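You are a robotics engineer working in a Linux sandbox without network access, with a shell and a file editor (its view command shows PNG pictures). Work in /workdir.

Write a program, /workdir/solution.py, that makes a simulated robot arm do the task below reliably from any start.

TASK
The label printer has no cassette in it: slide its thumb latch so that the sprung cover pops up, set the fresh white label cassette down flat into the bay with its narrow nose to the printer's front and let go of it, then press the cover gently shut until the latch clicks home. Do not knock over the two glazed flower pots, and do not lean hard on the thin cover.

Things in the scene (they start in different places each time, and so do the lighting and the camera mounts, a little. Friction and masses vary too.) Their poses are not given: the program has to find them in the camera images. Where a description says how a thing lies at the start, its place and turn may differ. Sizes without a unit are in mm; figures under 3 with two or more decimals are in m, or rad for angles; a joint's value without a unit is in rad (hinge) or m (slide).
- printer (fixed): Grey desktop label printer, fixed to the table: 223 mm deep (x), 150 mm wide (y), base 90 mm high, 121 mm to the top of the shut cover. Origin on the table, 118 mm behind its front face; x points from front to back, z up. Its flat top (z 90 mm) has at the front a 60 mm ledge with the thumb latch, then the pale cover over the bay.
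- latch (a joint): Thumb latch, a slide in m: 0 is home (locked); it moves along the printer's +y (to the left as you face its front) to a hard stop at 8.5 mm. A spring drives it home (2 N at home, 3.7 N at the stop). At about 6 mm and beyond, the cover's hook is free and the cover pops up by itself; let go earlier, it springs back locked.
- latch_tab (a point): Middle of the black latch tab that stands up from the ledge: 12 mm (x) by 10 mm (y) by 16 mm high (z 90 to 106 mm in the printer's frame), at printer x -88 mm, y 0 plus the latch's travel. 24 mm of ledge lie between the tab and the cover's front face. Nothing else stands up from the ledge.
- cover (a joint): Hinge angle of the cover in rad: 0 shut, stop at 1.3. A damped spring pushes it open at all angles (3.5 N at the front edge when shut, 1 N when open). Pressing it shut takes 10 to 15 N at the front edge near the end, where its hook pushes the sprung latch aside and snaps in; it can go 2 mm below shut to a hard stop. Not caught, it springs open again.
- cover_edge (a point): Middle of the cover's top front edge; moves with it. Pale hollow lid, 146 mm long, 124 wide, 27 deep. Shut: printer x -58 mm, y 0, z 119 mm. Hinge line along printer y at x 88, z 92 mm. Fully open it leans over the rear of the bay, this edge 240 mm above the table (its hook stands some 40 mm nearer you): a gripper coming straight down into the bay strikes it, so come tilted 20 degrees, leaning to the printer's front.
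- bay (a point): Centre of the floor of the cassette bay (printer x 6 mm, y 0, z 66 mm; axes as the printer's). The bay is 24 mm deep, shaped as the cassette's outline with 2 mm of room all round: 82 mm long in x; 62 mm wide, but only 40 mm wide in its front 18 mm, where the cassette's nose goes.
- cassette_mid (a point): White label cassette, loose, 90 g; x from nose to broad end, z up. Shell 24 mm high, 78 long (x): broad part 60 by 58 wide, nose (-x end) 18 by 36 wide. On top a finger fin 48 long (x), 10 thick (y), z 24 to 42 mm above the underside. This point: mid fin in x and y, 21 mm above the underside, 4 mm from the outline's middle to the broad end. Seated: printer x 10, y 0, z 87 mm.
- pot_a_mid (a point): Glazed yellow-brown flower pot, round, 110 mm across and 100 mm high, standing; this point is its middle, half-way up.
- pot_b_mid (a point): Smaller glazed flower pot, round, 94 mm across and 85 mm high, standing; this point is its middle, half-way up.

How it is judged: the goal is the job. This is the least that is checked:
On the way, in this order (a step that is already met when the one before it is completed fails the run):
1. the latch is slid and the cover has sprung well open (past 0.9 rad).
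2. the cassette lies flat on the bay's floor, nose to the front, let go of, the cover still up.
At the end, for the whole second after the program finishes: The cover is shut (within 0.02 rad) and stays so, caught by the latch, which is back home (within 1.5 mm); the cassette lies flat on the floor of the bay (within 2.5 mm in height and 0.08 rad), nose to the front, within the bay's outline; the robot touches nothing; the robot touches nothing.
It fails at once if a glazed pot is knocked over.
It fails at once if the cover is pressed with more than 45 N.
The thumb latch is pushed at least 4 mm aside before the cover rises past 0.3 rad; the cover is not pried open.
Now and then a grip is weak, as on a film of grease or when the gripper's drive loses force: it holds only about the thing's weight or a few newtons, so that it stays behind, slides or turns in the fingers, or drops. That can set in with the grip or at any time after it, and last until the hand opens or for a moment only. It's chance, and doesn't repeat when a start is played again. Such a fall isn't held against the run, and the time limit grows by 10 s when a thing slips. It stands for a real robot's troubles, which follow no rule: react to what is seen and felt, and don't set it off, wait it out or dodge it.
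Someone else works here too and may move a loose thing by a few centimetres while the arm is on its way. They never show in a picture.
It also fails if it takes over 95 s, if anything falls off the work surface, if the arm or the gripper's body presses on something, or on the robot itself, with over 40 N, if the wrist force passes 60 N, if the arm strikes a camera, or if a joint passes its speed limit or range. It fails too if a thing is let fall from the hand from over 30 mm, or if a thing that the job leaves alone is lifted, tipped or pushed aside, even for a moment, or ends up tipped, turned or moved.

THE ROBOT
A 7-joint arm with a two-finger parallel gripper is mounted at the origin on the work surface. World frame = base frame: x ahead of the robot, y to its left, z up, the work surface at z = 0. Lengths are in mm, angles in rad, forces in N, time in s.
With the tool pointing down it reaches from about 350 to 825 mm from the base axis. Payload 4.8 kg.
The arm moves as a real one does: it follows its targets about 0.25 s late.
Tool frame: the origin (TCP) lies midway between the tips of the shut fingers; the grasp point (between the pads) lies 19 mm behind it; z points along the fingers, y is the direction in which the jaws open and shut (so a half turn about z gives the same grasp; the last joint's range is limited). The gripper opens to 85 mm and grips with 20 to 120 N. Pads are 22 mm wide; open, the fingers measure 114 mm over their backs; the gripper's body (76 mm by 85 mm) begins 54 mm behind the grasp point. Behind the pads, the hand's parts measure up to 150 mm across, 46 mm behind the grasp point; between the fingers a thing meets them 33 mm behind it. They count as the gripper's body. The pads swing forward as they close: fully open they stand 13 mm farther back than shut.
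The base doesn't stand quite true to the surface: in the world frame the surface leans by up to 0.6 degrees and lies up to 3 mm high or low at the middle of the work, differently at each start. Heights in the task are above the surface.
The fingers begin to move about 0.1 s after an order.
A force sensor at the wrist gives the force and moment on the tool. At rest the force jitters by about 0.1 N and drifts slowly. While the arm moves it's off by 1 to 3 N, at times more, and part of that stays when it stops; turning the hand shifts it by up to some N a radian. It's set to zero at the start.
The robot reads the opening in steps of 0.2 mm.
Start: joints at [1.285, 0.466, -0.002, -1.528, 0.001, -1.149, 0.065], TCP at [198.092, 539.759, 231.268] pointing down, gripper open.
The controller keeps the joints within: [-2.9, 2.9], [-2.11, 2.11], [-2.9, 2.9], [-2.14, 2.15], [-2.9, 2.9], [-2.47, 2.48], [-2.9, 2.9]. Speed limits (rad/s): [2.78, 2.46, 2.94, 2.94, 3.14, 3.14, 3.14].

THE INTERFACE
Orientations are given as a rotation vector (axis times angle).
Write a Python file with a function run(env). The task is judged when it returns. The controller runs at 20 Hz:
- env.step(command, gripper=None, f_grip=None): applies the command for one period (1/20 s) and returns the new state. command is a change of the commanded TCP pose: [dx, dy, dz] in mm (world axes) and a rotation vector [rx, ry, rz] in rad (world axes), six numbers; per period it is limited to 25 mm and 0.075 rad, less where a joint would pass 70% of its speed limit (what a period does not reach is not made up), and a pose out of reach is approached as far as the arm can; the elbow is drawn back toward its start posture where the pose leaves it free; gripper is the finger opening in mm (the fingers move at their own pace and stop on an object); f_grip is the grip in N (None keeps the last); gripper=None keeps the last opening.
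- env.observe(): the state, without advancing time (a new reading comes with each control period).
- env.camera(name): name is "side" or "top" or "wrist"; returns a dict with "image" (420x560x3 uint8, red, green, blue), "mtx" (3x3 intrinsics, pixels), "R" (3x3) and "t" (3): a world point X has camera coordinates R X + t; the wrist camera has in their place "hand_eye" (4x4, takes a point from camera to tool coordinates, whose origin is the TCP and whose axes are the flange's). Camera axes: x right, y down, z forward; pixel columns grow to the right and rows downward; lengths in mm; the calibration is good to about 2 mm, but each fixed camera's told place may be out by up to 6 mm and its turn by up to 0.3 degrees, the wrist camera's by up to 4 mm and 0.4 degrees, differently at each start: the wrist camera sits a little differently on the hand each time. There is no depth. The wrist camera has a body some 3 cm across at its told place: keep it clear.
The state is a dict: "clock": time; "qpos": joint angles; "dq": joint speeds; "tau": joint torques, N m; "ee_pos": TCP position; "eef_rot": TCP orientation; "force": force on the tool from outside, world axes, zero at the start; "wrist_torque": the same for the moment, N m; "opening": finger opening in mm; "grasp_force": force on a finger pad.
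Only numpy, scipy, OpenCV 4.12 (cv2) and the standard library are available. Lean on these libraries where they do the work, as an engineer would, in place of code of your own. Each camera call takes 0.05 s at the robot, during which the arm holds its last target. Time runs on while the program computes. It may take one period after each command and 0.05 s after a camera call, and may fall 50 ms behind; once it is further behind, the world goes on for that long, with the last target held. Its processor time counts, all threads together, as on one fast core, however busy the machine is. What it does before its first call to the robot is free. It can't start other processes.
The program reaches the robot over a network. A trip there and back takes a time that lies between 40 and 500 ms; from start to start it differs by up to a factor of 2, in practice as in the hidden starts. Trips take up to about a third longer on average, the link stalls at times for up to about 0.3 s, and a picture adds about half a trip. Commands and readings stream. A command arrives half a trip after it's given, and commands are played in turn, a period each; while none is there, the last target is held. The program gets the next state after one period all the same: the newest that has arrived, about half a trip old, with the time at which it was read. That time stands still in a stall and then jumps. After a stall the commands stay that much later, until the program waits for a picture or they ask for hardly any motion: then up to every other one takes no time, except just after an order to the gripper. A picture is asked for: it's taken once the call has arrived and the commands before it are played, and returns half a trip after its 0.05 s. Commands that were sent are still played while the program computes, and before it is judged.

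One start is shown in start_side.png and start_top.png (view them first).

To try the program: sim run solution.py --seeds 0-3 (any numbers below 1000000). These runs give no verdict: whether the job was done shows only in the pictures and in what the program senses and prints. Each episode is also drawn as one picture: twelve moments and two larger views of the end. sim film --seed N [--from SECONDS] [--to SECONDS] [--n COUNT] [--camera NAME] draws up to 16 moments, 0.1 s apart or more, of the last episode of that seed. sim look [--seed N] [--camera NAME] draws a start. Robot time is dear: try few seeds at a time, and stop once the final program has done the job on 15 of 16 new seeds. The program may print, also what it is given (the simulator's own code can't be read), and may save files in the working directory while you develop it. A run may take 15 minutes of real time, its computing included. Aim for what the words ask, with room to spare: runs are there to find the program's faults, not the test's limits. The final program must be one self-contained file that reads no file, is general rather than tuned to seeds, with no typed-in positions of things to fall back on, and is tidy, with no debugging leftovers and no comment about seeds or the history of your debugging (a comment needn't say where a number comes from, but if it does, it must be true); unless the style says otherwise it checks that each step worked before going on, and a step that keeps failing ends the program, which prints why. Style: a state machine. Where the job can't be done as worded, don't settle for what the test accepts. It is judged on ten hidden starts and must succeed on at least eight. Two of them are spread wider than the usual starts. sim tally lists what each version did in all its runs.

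View /workdir/start_side.png

View /workdir/start_top.png

```bash
cd /workdir; ls -la; sim --help; sim run --help; sim look --help; sim film --help; nproc; python3 -V
```

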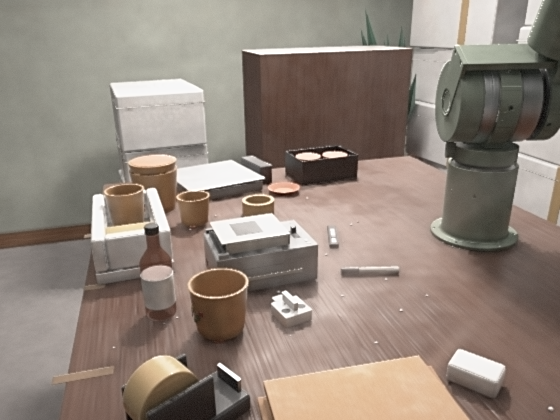

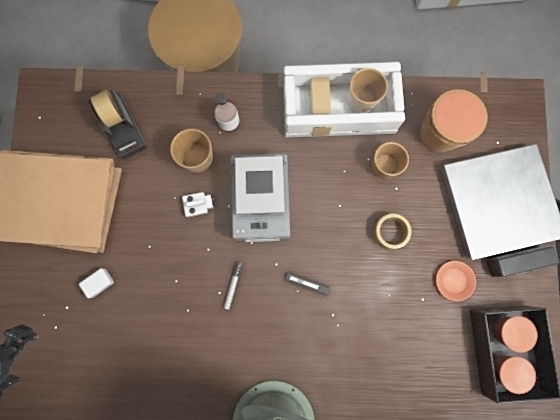

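```text
total 608
drwxr-xr-x  3 agent agent   4096 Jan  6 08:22 .
drwxr-xr-x 23 root  root    4096 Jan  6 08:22 ..
drwxr-xr-x  2 agent agent   4096 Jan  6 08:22 pics
-rw-r--r--  1 agent agent 304030 Jan  1  1970 start_side.png
-rw-r--r--  1 agent agent 300165 Jan  1  1970 start_top.png
usage: sim [-h] {run,look,film,tally} ...

positional arguments:
  {run,look,film,tally}

options:
  -h, --help            show this help message and exit
usage: sim run [-h] [--seeds SEEDS] [--film] program

positional arguments:
  program

options:
  -h, --help     show this help message and exit
  --seeds SEEDS
  --film
usage: sim look [-h] [--seed SEED] [--camera CAMERA]

options:
  -h, --help       show this help message and exit
  --seed SEED
  --camera CAMERA
usage: sim film [-h] [--seed SEED] [--from START] [--to STOP] [--n N]
                [--camera CAMERA]

options:
  -h, --help       show this help message and exit
  --seed SEED
  --from START
  --to STOP
  --n N
  --camera CAMERA
4
Python 3.13.15
```

```bash
cd /workdir; for s in 0 1 2 3 4 5 6 7; do sim look --seed $s --camera top; done; sim look --seed 0 --camera wrist; sim look --seed 1; ls -la pics; python3 -c "import cv2,scipy,numpy;print(cv2.__version__,scipy.__version__,numpy.__version__)"; sim tally
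```

```text
picture: /workdir/pics/look_1.png
picture: /workdir/pics/look_2.png
picture: /workdir/pics/look_3.png
picture: /workdir/pics/look_4.png
picture: /workdir/pics/look_5.png
picture: /workdir/pics/look_6.png
picture: /workdir/pics/look_7.png
picture: /workdir/pics/look_8.png
picture: /workdir/pics/look_9.png
picture: /workdir/pics/look_10.png
total 3004
drwxr-xr-x 2 agent agent   4096 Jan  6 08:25 .
drwxr-xr-x 3 agent agent   4096 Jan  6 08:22 ..
-rw-r--r-- 1 agent agent 311220 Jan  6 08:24 look_1.png
-rw-r--r-- 1 agent agent 299636 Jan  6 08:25 look_10.png
-rw-r--r-- 1 agent agent 306446 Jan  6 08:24 look_2.png
-rw-r--r-- 1 agent agent 306413 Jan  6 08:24 look_3.png
-rw-r--r-- 1 agent agent 305801 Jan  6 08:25 look_4.png
-rw-r--r-- 1 agent agent 305543 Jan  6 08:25 look_5.png
-rw-r--r-- 1 agent agent 306676 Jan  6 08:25 look_6.png
-rw-r--r-- 1 agent agent 298216 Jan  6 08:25 look_7.png
-rw-r--r-- 1 agent agent 307126 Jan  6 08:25 look_8.png
-rw-r--r-- 1 agent agent 308407 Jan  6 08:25 look_9.png
4.12.0 1.16.1 2.3.5
no runs yet
```

```bash
cd /workdir; python3 -c "
import cv2,numpy as np
I=[cv2.imread(f'pics/look_{i}.png') for i in range(1,11)]
print([i.shape for i in I])
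cv2.imwrite('m.png',np.vstack([np.hstack(I[0:3]),np.hstack(I[3:6]),np.hstack(I[6:9])]))"
```

View /workdir/m.png

```text
[(420, 560, 3), (420, 560, 3), (420, 560, 3), (420, 560, 3), (420, 560, 3), (420, 560, 3), (420, 560, 3), (420, 560, 3), (420, 560, 3), (420, 560, 3)]
```

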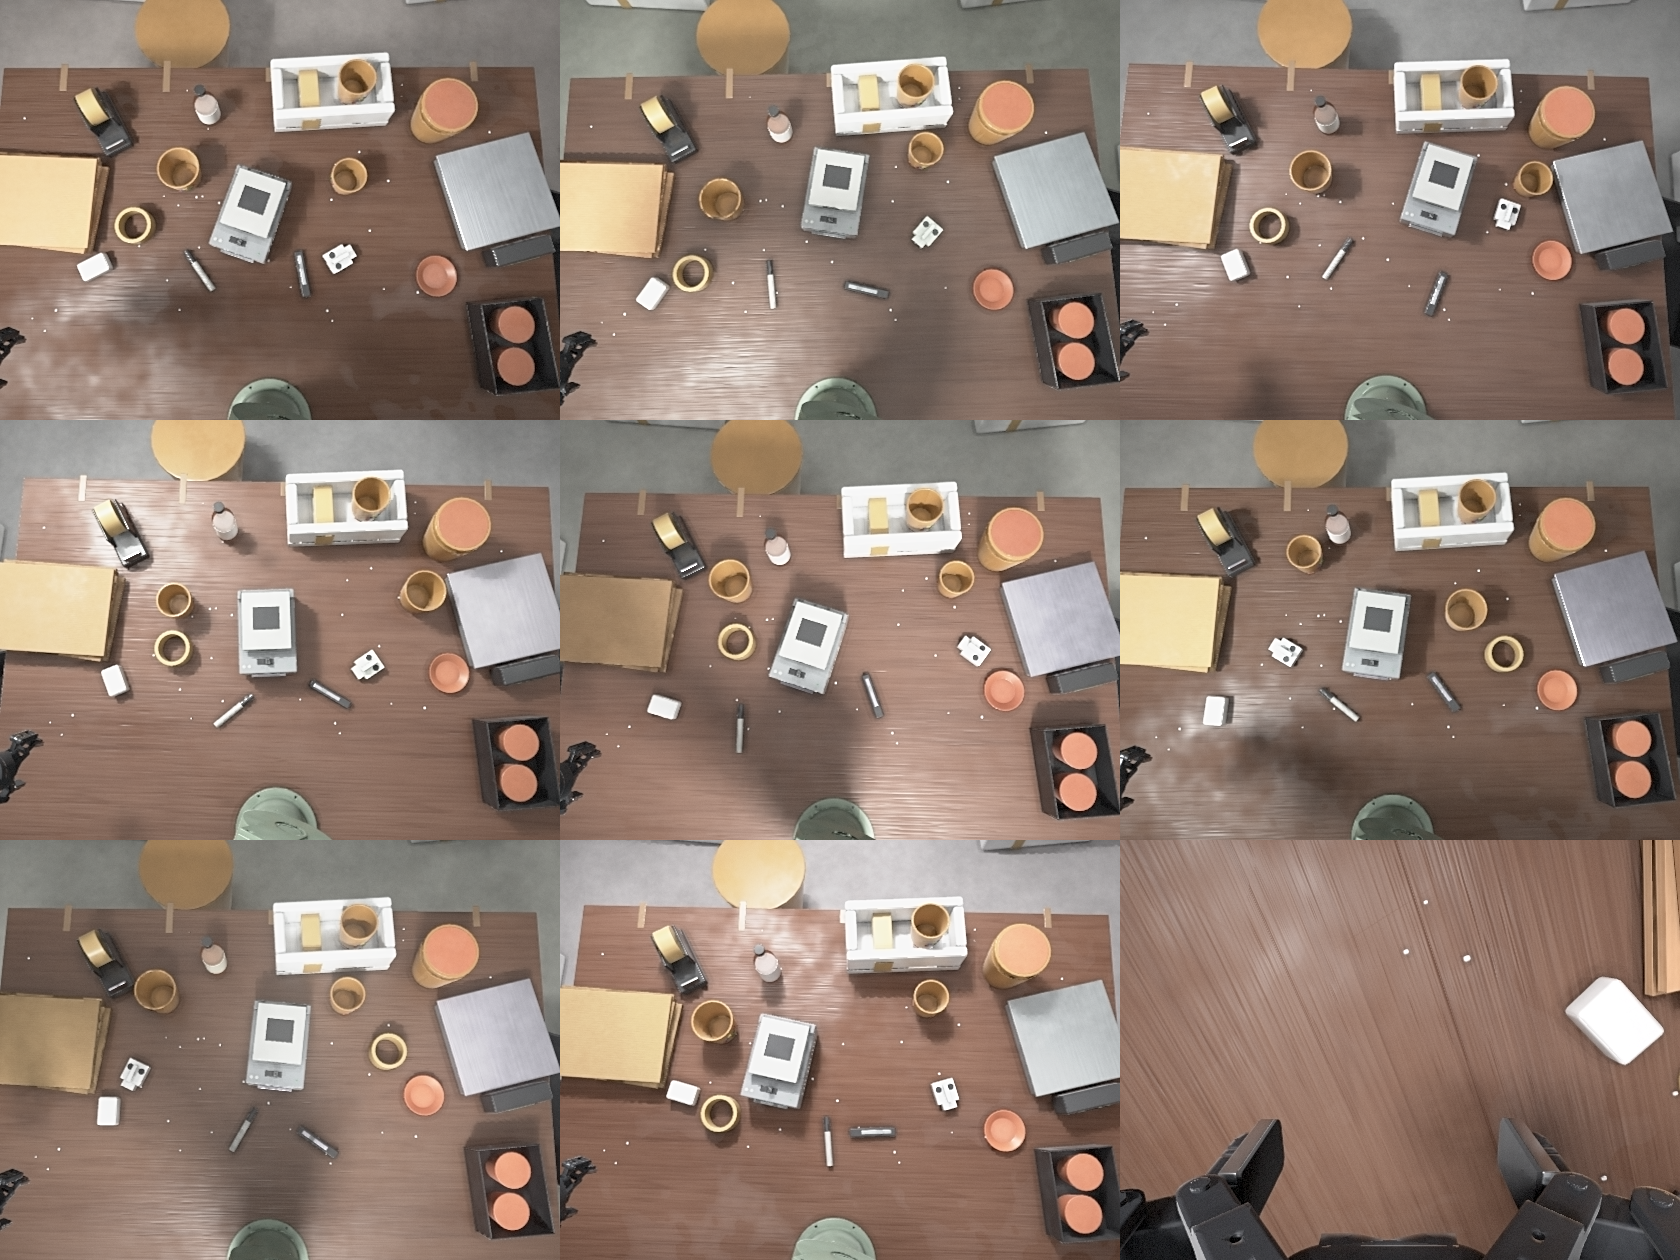

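```bash
cd /workdir; mkdir -p d; cat > p0.py <<'E'
import numpy as np, pickle, time
def run(env):
    np.set_printoptions(precision=3,suppress=True)
    s=env.observe(); print(s)
    D={}
    for n in ("top","side","wrist"):
        c=env.camera(n); D[n]=c
        print(n,{k:v for k,v in c.items() if k!='image'}, env.observe()['clock'])
    D['s']=s
    pickle.dump(D,open('d/p0_%d.pkl'%int(time.time()),'wb'))
E
sim run p0.py --seeds 0; ls d pics
```

```text
seed 0: ran (1.88 s)
  peaks (forces smoothed over 0.04 s; joint_speed as a share of its limit): {'wrist_N': 0.03, 'joint_speed': 0.0}
  printed:
    {'clock': 0.0, 'qpos': array([ 1.285,  0.466, -0.002, -1.528,  0.001, -1.149,  0.065]), 'dq': array([-0.001, -0.001, -0.001, -0.   ,  0.001,  0.001,  0.   ]), 'tau': array([ -0.03 , -74.239,  -4.69 ,  27.185,  -1.209,  -0.02 ,   0.005]), 'ee_pos': array([197.907, 539.353, 230.592]), 'eef_rot': array([ 2.575,  1.798, -0.002]), 'force': array([0., 0., 0.]), 'wrist_torque': array([-0.003, -0.002, -0.004]), 'grasp_force': 0.0, 'opening': 85.432}
    top {'mtx': array([[443.784,   0.   , 279.158],
           [  0.   , 443.784, 208.275],
           [  0.   ,   0.   ,   1.   ]]), 'R': array([[-0.007, -1.   , -0.004],
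           [-0.988,  0.008, -0.156],
           [ 0.156,  0.003, -0.988]]), 't': array([ -22.934,  557.011, 1152.843])} 0.1333
    side {'mtx': array([[483.768,   0.   , 269.697],
           [  0.   , 483.768, 213.31 ],
           [  0.   ,   0.   ,   1.   ]]), 'R': array([[-0.971,  0.239,  0.021],
           [ 0.07 ,  0.364, -0.929],
           [-0.23 , -0.9  , -0.37 ]]), 't': array([ 539.367,   60.175, 1284.394])} 0.3667
    wrist {'mtx': array([[363.633,   0.   , 276.333],
           [  0.   , 363.633, 210.663],
           [  0.   ,   0.   ,   1.   ]]), 'hand_eye': array([[  -0.   ,   -0.959,   -0.284,   71.838],
           [   1.   ,   -0.   ,   -0.   ,    3.794],
           [   0.   ,   -0.284,    0.959, -142.019],
           [   0.   ,    0.   ,    0.   ,    1.   ]])} 0.5417
1 run
d:
p0_1799223926.pkl

pics:
look_1.png
look_10.png
look_2.png
look_3.png
look_4.png
look_5.png
look_6.png
look_7.png
look_8.png
look_9.png
```

```bash
cd /workdir; python3 -c "
import cv2,numpy as np
I=[cv2.imread(f'pics/look_{i}.png') for i in range(1,9)]
C=[(339,259),(367,232),(387,214),(368,245),(414,230),(166,232),(134,234),(385,254)]
P=[(252,213),(276,192),(318,189),(267,212),(248,225),(258,213),(278,205),(220,220)]
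r=lambda im,c,h,k:cv2.resize(im[c[1]-h:c[1]+h,c[0]-h:c[0]+h],None,fx=k,fy=k,interpolation=cv2.INTER_CUBIC)
a=[r(i,c,30,6) for i,c in zip(I,C)];b=[r(i,c,60,3) for i,c in zip(I,P)]
cv2.imwrite('m.png',np.vstack([np.hstack(a[:4]),np.hstack(a[4:]),np.hstack(b[:4]),np.hstack(b[4:])]))
import pickle,glob
D=pickle.load(open(glob.glob('d/p0*')[0],'rb'));c=D['top']
def bp(u,v,z):
    o=-c['R'].T@c['t'];d=c['R'].T@np.linalg.solve(c['mtx'],[u,v,1]);return o+d*(z-o[2])/d[2]
print(-c['R'].T@c['t'],-D['side']['R'].T@D['side']['t'])
print(bp(339,259,24),bp(254,200,121),bp(238,241,100))
"
```

View /workdir/m.png

```text
[ 370.3365811   -30.20148308 1225.46877083] [ 814.49367432 1005.31794933  519.75001261]
[ 420.46317622 -187.13699475   24.        ] [566.28829586  36.06204883 121.        ] [464.64375233  77.78982767 100.        ]
```

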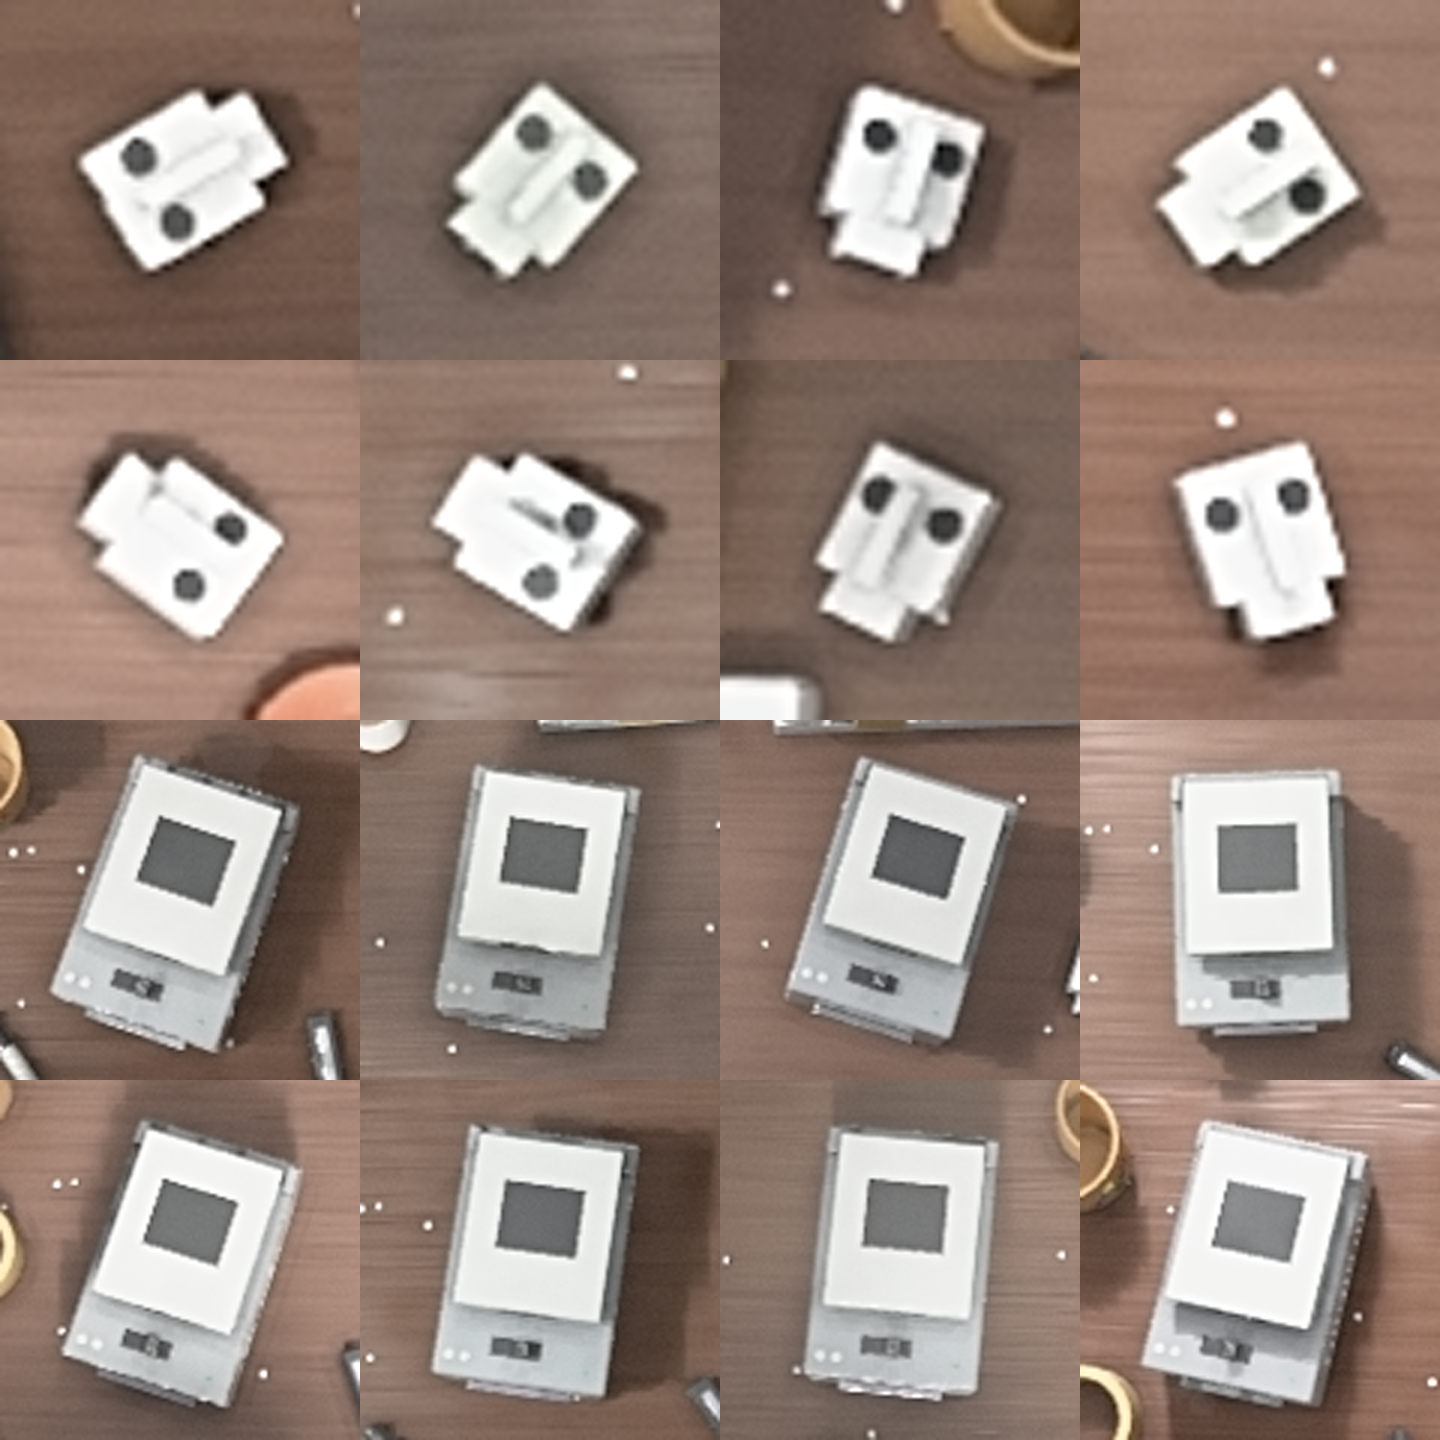

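```bash
cd /workdir; cat > dev.txt <<'E'
import numpy as np, pickle, time, cv2
from scipy.spatial.transform import Rotation as Ro
def ori(yaw,tilt=0):
    return Ro.from_euler('z',yaw)*Ro.from_euler('y',-tilt)*Ro.from_euler('x',np.pi)
class A:
    def __init__(s,env):
        s.env=env; s.s=env.observe(); s.p=np.array([198.092,539.759,231.268]); s.R=Ro.from_rotvec(s.s['eef_rot']); s.log=[]; s.pics=[]
    def step(s,dp=np.zeros(3),dr=np.zeros(3),g=None,f=None):
        s.p=s.p+dp; s.R=Ro.from_rotvec(dr)*s.R
        s.s=s.env.step(np.r_[dp,dr],g,f); s.log.append(dict(s.s,cp=s.p.copy(),cr=s.R.as_rotvec()))
    def move(s,p,R=None,v=250,w=0.9,g=None):
        dp=np.array(p)-s.p; dr=np.zeros(3) if R is None else (R*s.R.inv()).as_rotvec()
        n=int(max(np.linalg.norm(dp)/v,np.linalg.norm(dr)/w)*20*1.5)+4
        u=np.diff((1-np.cos(np.linspace(0,np.pi,n+1)))/2)
        for k in u: s.step(dp*k,dr*k,g)
    def wait(s,t,g=None,f=None):
        for _ in range(int(t*20)): s.step(g=g,f=f)
    def pic(s,tag,n='wrist'):
        c=s.env.camera(n); s.step(); s.pics.append(dict(c,tag=tag,s=s.s,name=n))
        print(tag,round(s.s['clock'],2),s.s['ee_pos']-s.p,s.s['qpos'],s.s['force'],(Ro.from_rotvec(s.s['eef_rot'])*s.R.inv()).as_rotvec())
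    def save(s,f): pickle.dump((s.log,s.pics),open(f,'wb'))
np.set_printoptions(precision=3,suppress=True,linewidth=200)
E
cat dev.txt > p1.py; cat >> p1.py <<'E'
def run(env):
    a=A(env); a.pic('top','top'); a.pic('side','side')
    yaw=np.radians(-21); o=np.array([546,45,0.]); Z=Ro.from_euler('z',yaw)
    P=lambda x,y,z:o+Z.apply([x,y,z])
    a.move([400,300,280],ori(.6),g=0); 
    for tag,p,y,t in [('a',(-50,0,230),0,0),('b',(-88,0,160),0,0),('c',(-40,-30,190),1.3,0),('d',(-40,30,190),-1.3,0),('e',(-60,0,170),0,.45)]:
        a.move(P(*p),ori(yaw+y,t)); a.wait(.8); a.pic(tag)
    cy=np.radians(120)
    a.move([420,-187,200],ori(0),g=40); a.wait(.8); a.pic('c0')
    a.move([420,-187,110],ori(1.0)); a.wait(.8); a.pic('c1')
    a.move([420,-187,110],ori(cy,.4)); a.wait(.8); a.pic('c2')
    a.move([420,-187,70],ori(cy,.4)); a.wait(.8); a.pic('c3'); a.pic('s','side')
    a.save('d/p1.pkl')
E
sim run p1.py --seeds 0; python3 -c "
import pickle,cv2,numpy as np
L,P=pickle.load(open('d/p1.pkl','rb'))
I=[p['image'][...,::-1] for p in P[2:]]
cv2.imwrite('m.png',np.vstack([np.hstack(I[0:3]),np.hstack(I[3:6]),np.hstack(I[6:9])]))"
```

View /workdir/m.png

```text
seed 0: ran (32.21 s)
  peaks (forces smoothed over 0.04 s; joint_speed as a share of its limit): {'wrist_N': 0.79, 'joint_speed': 0.45}
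  printed:
    top 0.17 [-0.183 -0.406 -0.675] [ 1.285  0.466 -0.002 -1.528  0.001 -1.149  0.065] [0.008 0.038 0.003] [ 0. -0.  0.]
    side 0.42 [-0.181 -0.407 -0.677] [ 1.285  0.466 -0.002 -1.528  0.001 -1.149  0.065] [-0.086 -0.021 -0.03 ] [ 0. -0. -0.]
    a 5.38 [0.458 0.3   0.498] [ 0.412  0.411 -0.281 -1.657  0.125 -1.089  0.462] [ 5.678 -8.419 -0.138] [ 0.    -0.003  0.   ]
    b 7.05 [-0.692  0.603 -1.477] [ 0.414  0.42  -0.215 -1.846  0.112 -0.889  0.513] [ 5.569 -8.72  -0.099] [-0.     0.002 -0.001]
    c 10.47 [-0.053 -0.208 -0.291] [ 0.141  0.365 -0.005 -1.8    0.003 -0.976 -0.799] [ 1.97  -0.621 -0.047] [ 0.    -0.     0.001]
    d 16.03 [-0.141  0.014 -0.12 ] [ 0.419  0.493 -0.25  -1.645  0.136 -1.022  1.793] [ -0.751 -14.288  -0.113] [-0.001  0.001  0.   ]
    e 19.57 [-0.641 -0.335 -0.39 ] [ 0.952  0.435 -0.596 -2.132 -0.25  -0.332  1.03 ] [ 5.725 -8.261  3.291] [-0.001 -0.    -0.   ]
    c0 22.52 [ 1.812 -0.604  1.042] [-0.173  0.336 -0.202 -1.833  0.081 -0.976 -0.411] [ 5.892 -5.601  0.03 ] [-0.001 -0.004  0.001]
    c1 25.63 [-1.151  0.264 -0.672] [-0.307  0.426 -0.039 -1.973  0.025 -0.744 -1.362] [ 1.476 -0.529  0.019] [0.001 0.001 0.001]
    c2 28.99 [-0.125 -0.224 -0.073] [-0.648  0.606  0.21  -1.683  0.108 -1.202 -2.606] [-5.833 -1.546  2.93 ] [0.001 0.001 0.001]
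    c3 30.56 [-1.46   0.815 -0.152] [-0.618  0.673  0.167 -1.691  0.123 -1.128 -2.635] [-5.886 -1.643  2.926] [0.002 0.002 0.   ]
    s 30.8 [-1.624  0.877 -0.117] [-0.617  0.673  0.166 -1.691  0.124 -1.128 -2.636] [-5.825 -1.558  2.889] [0.002 0.002 0.   ]
seed 0 drawn, picture: /workdir/pics/film_2_0.png
1 run
```

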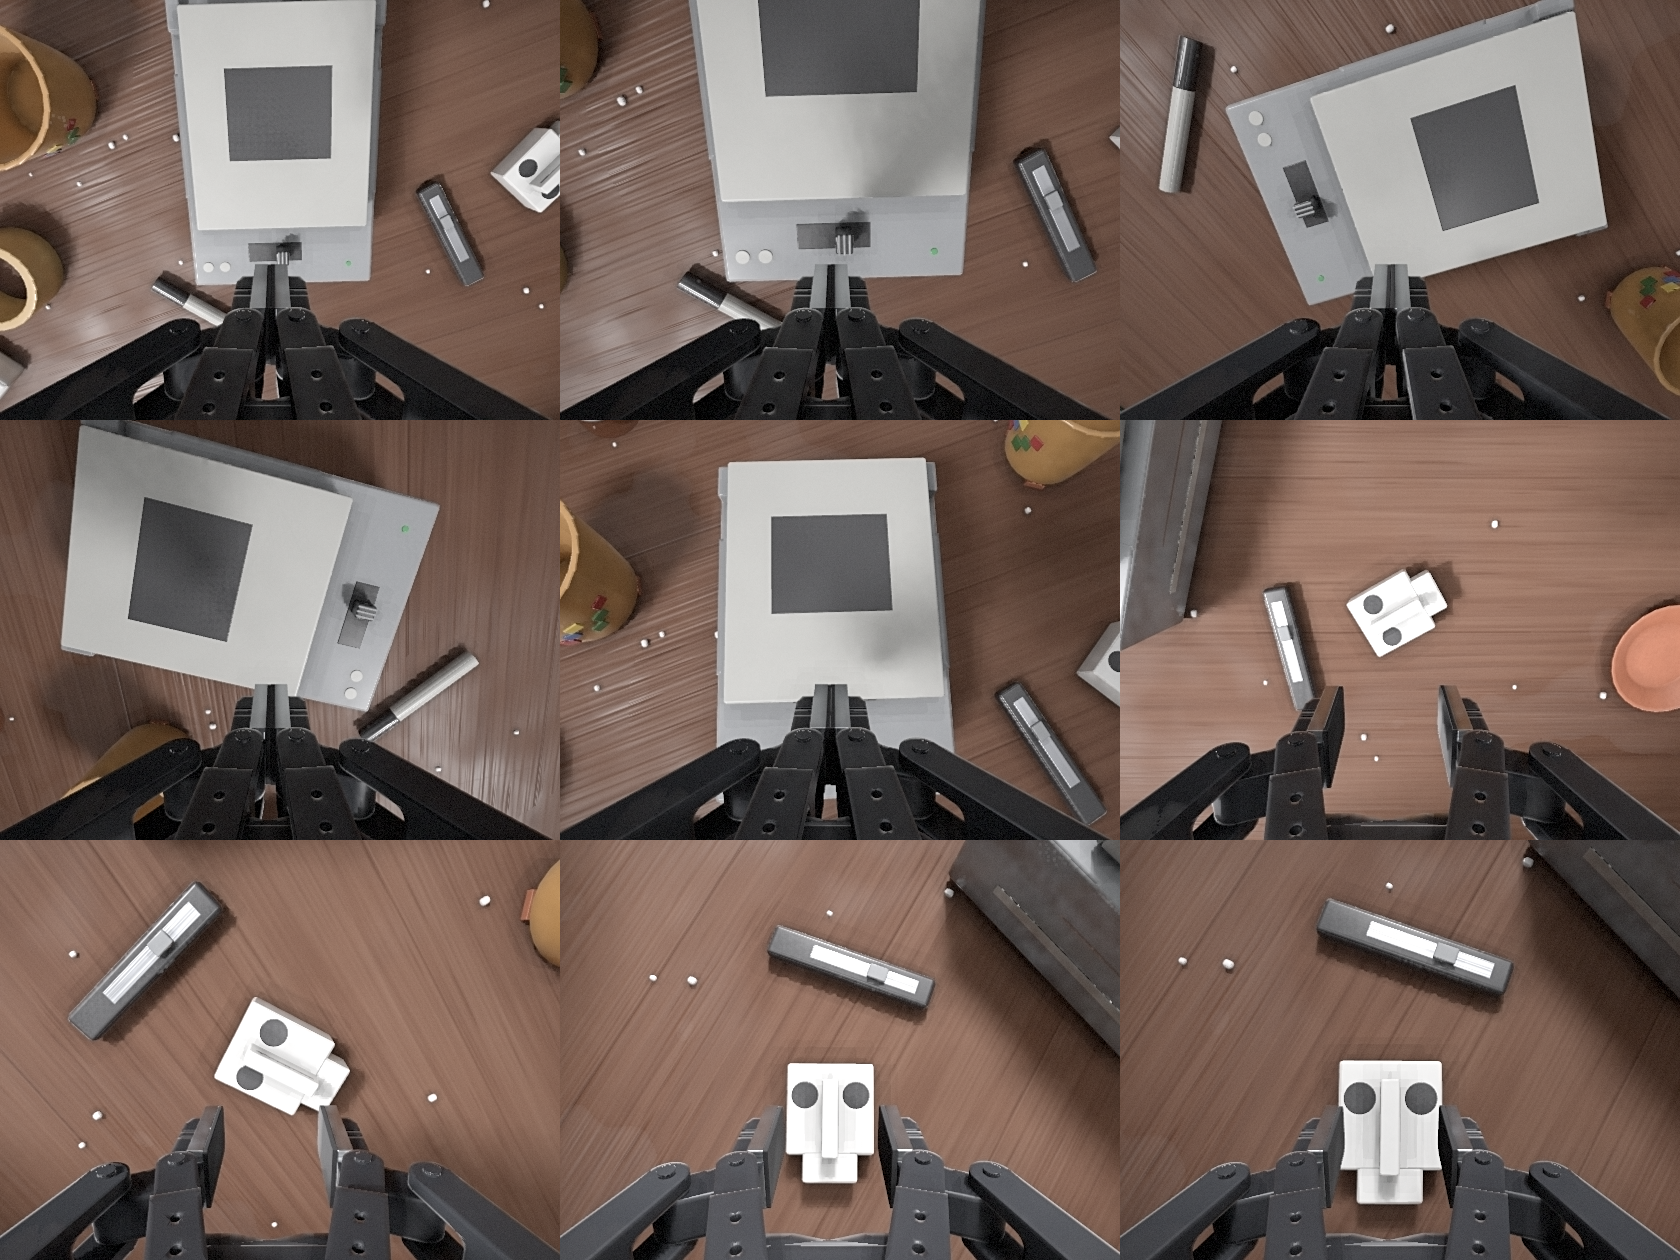

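```bash
cd /workdir; cat > kin.py <<'E'
import pickle,numpy as np
from scipy.spatial.transform import Rotation as Ro
from scipy.optimize import least_squares
np.set_printoptions(precision=3,suppress=True,linewidth=200)
L,P=pickle.load(open('d/p1.pkl','rb'))
Q=np.array([l['qpos'] for l in L]);X=np.array([l['ee_pos'] for l in L]);RR=Ro.from_rotvec([l['eef_rot'] for l in L])
import itertools
best=[]
for sg in itertools.product([1,-1],repeat=7):
  for r0 in (0,np.pi):
    R=Ro.identity(len(Q[::20]))
    for i in range(7): R=R*Ro.from_euler('zy'[i%2],sg[i]*Q[::20,i])
    e=(R*Ro.from_euler('z',r0)*RR[::20].inv()).magnitude().mean(); best.append((e,sg,r0))
best.sort();print(best[:3]);_,sg,r0=best[0]
R=Ro.identity(len(Q));M=[]
for i in range(7):
    R=R*Ro.from_euler('zy'[i%2],sg[i]*Q[:,i]);M.append(R.as_matrix())
cols=[(0,0),(0,1),(0,2),(1,0),(1,1),(1,2),(2,0),(2,1),(3,0),(3,1),(3,2),(4,0),(4,1),(5,0),(5,2),(6,0),(6,1)]
cols=[(0,0),(0,1),(0,2),(2,0),(2,1),(2,2),(4,0),(4,1),(4,2),(1,0),(3,0),(5,0),(5,2),(6,0),(6,1)]
Am=np.stack([M[i][:,:,j].ravel() for i,j in cols],1)
x,*_=np.linalg.lstsq(Am,X.ravel(),rcond=None);print(dict(zip(cols,x.round(2))),np.abs(Am@x-X.ravel()).max())
for l in L[75:190:2]: print(round(l['clock'],3),l['cp'],l['ee_pos']-l['cp'],l['force'])
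E
python3 kin.py
```

View /workdir/pics/film_2_0.png

```text
[(np.float64(3.8011243012738485e-05), (1, 1, 1, -1, 1, -1, 1), 3.141592653589793), (np.float64(0.17122410894935008), (1, -1, 1, 1, 1, 1, 1), 3.141592653589793), (np.float64(0.1987609482092702), (1, 1, 1, -1, -1, -1, 1), 3.141592653589793)]
{(0, 0): np.float64(-0.0), (0, 1): np.float64(109.6), (0, 2): np.float64(347.08), (2, 0): np.float64(-0.0), (2, 1): np.float64(-83.28), (2, 2): np.float64(463.42), (4, 0): np.float64(0.0), (4, 1): np.float64(-63.8), (4, 2): np.float64(401.18), (1, 0): np.float64(-0.0), (3, 0): np.float64(-0.0), (5, 0): np.float64(-0.0), (5, 2): np.float64(365.59), (6, 0): np.float64(-0.0), (6, 1): np.float64(0.0)} 7.105427357601002e-13
4.1 [496.326  70.067 231.508] [-23.381  45.849   8.625] [ 6.23  -7.569 -0.145]
4.225 [498.567  64.719 230.38 ] [-20.241  30.715   3.755] [ 6.099 -8.549 -0.038]
4.325 [499.321  62.918 230.   ] [-14.8    20.053   1.753] [ 5.119 -8.144 -0.364]
4.433 [499.321  62.918 230.   ] [-7.56   9.821  1.146] [ 5.756 -8.09  -0.161]
4.533 [499.321  62.918 230.   ] [-3.582  2.585  0.797] [ 6.123 -8.718 -0.213]
4.617 [499.321  62.918 230.   ] [-2.194  1.023  0.103] [ 5.479 -8.957 -0.087]
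4.725 [499.321  62.918 230.   ] [-1.087  2.695 -1.17 ] [ 5.689 -8.315 -0.129]
4.825 [499.321  62.918 230.   ] [ 0.115  2.492 -1.677] [ 5.676 -8.532 -0.491]
4.925 [499.321  62.918 230.   ] [ 1.569  1.759 -0.821] [ 5.755 -8.449 -0.28 ]
5.017 [499.321  62.918 230.   ] [3.01  1.633 0.871] [ 5.663 -8.719 -0.376]
5.133 [499.321  62.918 230.   ] [2.975 1.238 1.966] [ 5.5   -8.727 -0.202]
5.417 [498.806  63.116 228.983] [0.891 0.076 1.36 ] [ 5.685 -8.446 -0.204]
5.517 [494.86   64.631 221.198] [ 4.72  -1.591  8.941] [ 5.638 -8.727 -0.015]
5.625 [487.873  67.313 207.411] [11.718 -4.423 22.298] [ 5.677 -8.566  0.044]
5.725 [479.445  70.548 190.781] [19.569 -6.965 36.561] [ 6.508 -9.082  0.723]
5.825 [471.507  73.595 175.118] [24.608 -9.191 45.543] [ 6.182 -8.751  0.595]
5.925 [465.877  75.756 164.009] [ 24.368 -11.269  45.539] [ 6.338 -8.933  0.819]
6.008 [463.845  76.536 160.   ] [ 20.493 -10.761  39.031] [ 5.928 -8.184  0.235]
6.117 [463.845  76.536 160.   ] [12.689 -8.299 25.217] [ 5.473 -8.355 -0.137]
6.217 [463.845  76.536 160.   ] [ 6.24  -6.485 14.063] [ 5.463 -9.588 -0.114]
6.325 [463.845  76.536 160.   ] [ 2.284 -4.464  6.225] [ 5.142 -8.714  0.162]
6.425 [463.845  76.536 160.   ] [ 1.323 -2.241  2.618] [ 5.384 -8.647 -0.342]
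6.517 [463.845  76.536 160.   ] [ 0.975 -0.523  1.195] [ 5.432 -8.818 -0.058]
6.608 [463.845  76.536 160.   ] [0.261 1.143 0.174] [ 5.615 -8.576 -0.123]
6.725 [463.845  76.536 160.   ] [-0.707  2.85  -0.945] [ 5.93  -8.222 -0.104]
6.817 [463.845  76.536 160.   ] [-1.117  3.022 -1.66 ] [ 5.591 -8.415 -0.269]
7.108 [463.883  76.486 160.033] [-0.489  0.494 -0.958] [ 5.422 -8.284 -0.078]
7.217 [464.186  76.083 160.301] [-0.379  0.717 -0.292] [ 5.627 -8.209 -0.134]
7.317 [464.787  75.286 160.83 ] [-0.82   1.376 -0.541] [ 5.828 -8.449 -0.2  ]
7.408 [465.675  74.107 161.612] [-1.719  2.453 -1.475] [ 5.692 -8.417 -0.158]
7.492 [466.835  72.568 162.633] [-2.731  3.754 -2.61 ] [ 5.852 -8.284 -0.041]
7.617 [468.245  70.697 163.875] [-3.19   4.825 -3.464] [ 5.903 -8.098 -0.34 ]
7.717 [469.88   68.526 165.316] [-3.377  6.013 -4.058] [ 5.846 -7.731 -0.404]
7.808 [471.712  66.095 166.929] [-3.453  7.286 -4.654] [ 6.089 -7.525 -0.295]
7.908 [473.707  63.447 168.686] [-3.279  8.368 -5.217] [ 6.29  -6.659  0.334]
8.008 [475.83   60.629 170.556] [-4.336  9.1   -5.887] [ 5.598 -7.188 -0.144]
8.117 [478.043  57.692 172.505] [-5.184  9.441 -6.469] [ 5.577 -6.319  0.112]
8.208 [480.306  54.687 174.499] [-6.341  9.994 -7.256] [ 4.987 -5.654  0.393]
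8.308 [482.58   51.669 176.501] [-7.48  10.115 -7.927] [ 5.449 -5.609  0.023]
8.4 [484.823  48.692 178.477] [-8.779 10.279 -8.698] [ 5.359 -4.931  0.421]
8.5 [486.996  45.808 180.391] [-10.056   9.977  -9.357] [ 5.417 -4.069 -0.103]
8.608 [489.06   43.069 182.209] [-11.333   9.196  -9.914] [ 5.021 -4.368 -0.731]
8.708 [490.977  40.523 183.898] [-11.808   8.666 -10.07 ] [ 4.671 -3.759  0.397]
8.817 [492.715  38.217 185.428] [-10.977   8.237  -9.51 ] [ 4.327 -2.36  -0.641]
8.9 [494.241  36.192 186.772] [-10.914   8.201  -9.458] [ 4.11  -2.819 -0.331]
9.017 [495.528  34.483 187.906] [-10.08    7.088  -8.759] [ 3.355 -2.084  0.002]
9.1 [496.554  33.121 188.81 ] [-9.578  6.487 -8.358] [ 3.09  -1.768 -0.268]
9.208 [497.301  32.13  189.467] [-8.463  5.088 -7.404] [ 2.63  -1.884 -0.448]
9.308 [497.754  31.529 189.866] [-7.428  3.749 -6.505] [ 2.678 -1.455 -0.332]
9.4 [497.906  31.327 190.   ] [-6.425  2.453 -5.64 ] [ 2.001 -1.011  0.178]
9.45 [497.906  31.327 190.   ] [-5.891  1.756 -5.181] [ 2.242 -0.824  0.133]
9.608 [497.906  31.327 190.   ] [-4.704  0.155 -3.795] [ 2.158 -1.154  0.26 ]
9.683 [497.906  31.327 190.   ] [-3.296  0.244 -2.44 ] [ 2.039 -0.985 -0.034]
9.808 [497.906  31.327 190.   ] [-0.295  0.554 -0.19 ] [ 2.01  -0.539  0.071]
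9.917 [497.906  31.327 190.   ] [ 0.67  -1.392  1.035] [ 1.891 -0.646  0.13 ]
10.008 [497.906  31.327 190.   ] [ 0.832 -2.744  1.818] [ 1.537 -0.868 -0.194]
10.1 [497.906  31.327 190.   ] [ 0.984 -2.676  2.202] [ 1.922 -0.81   0.269]
10.208 [497.906  31.327 190.   ] [ 0.648 -1.006  1.485] [ 1.663 -0.424 -0.139]
```

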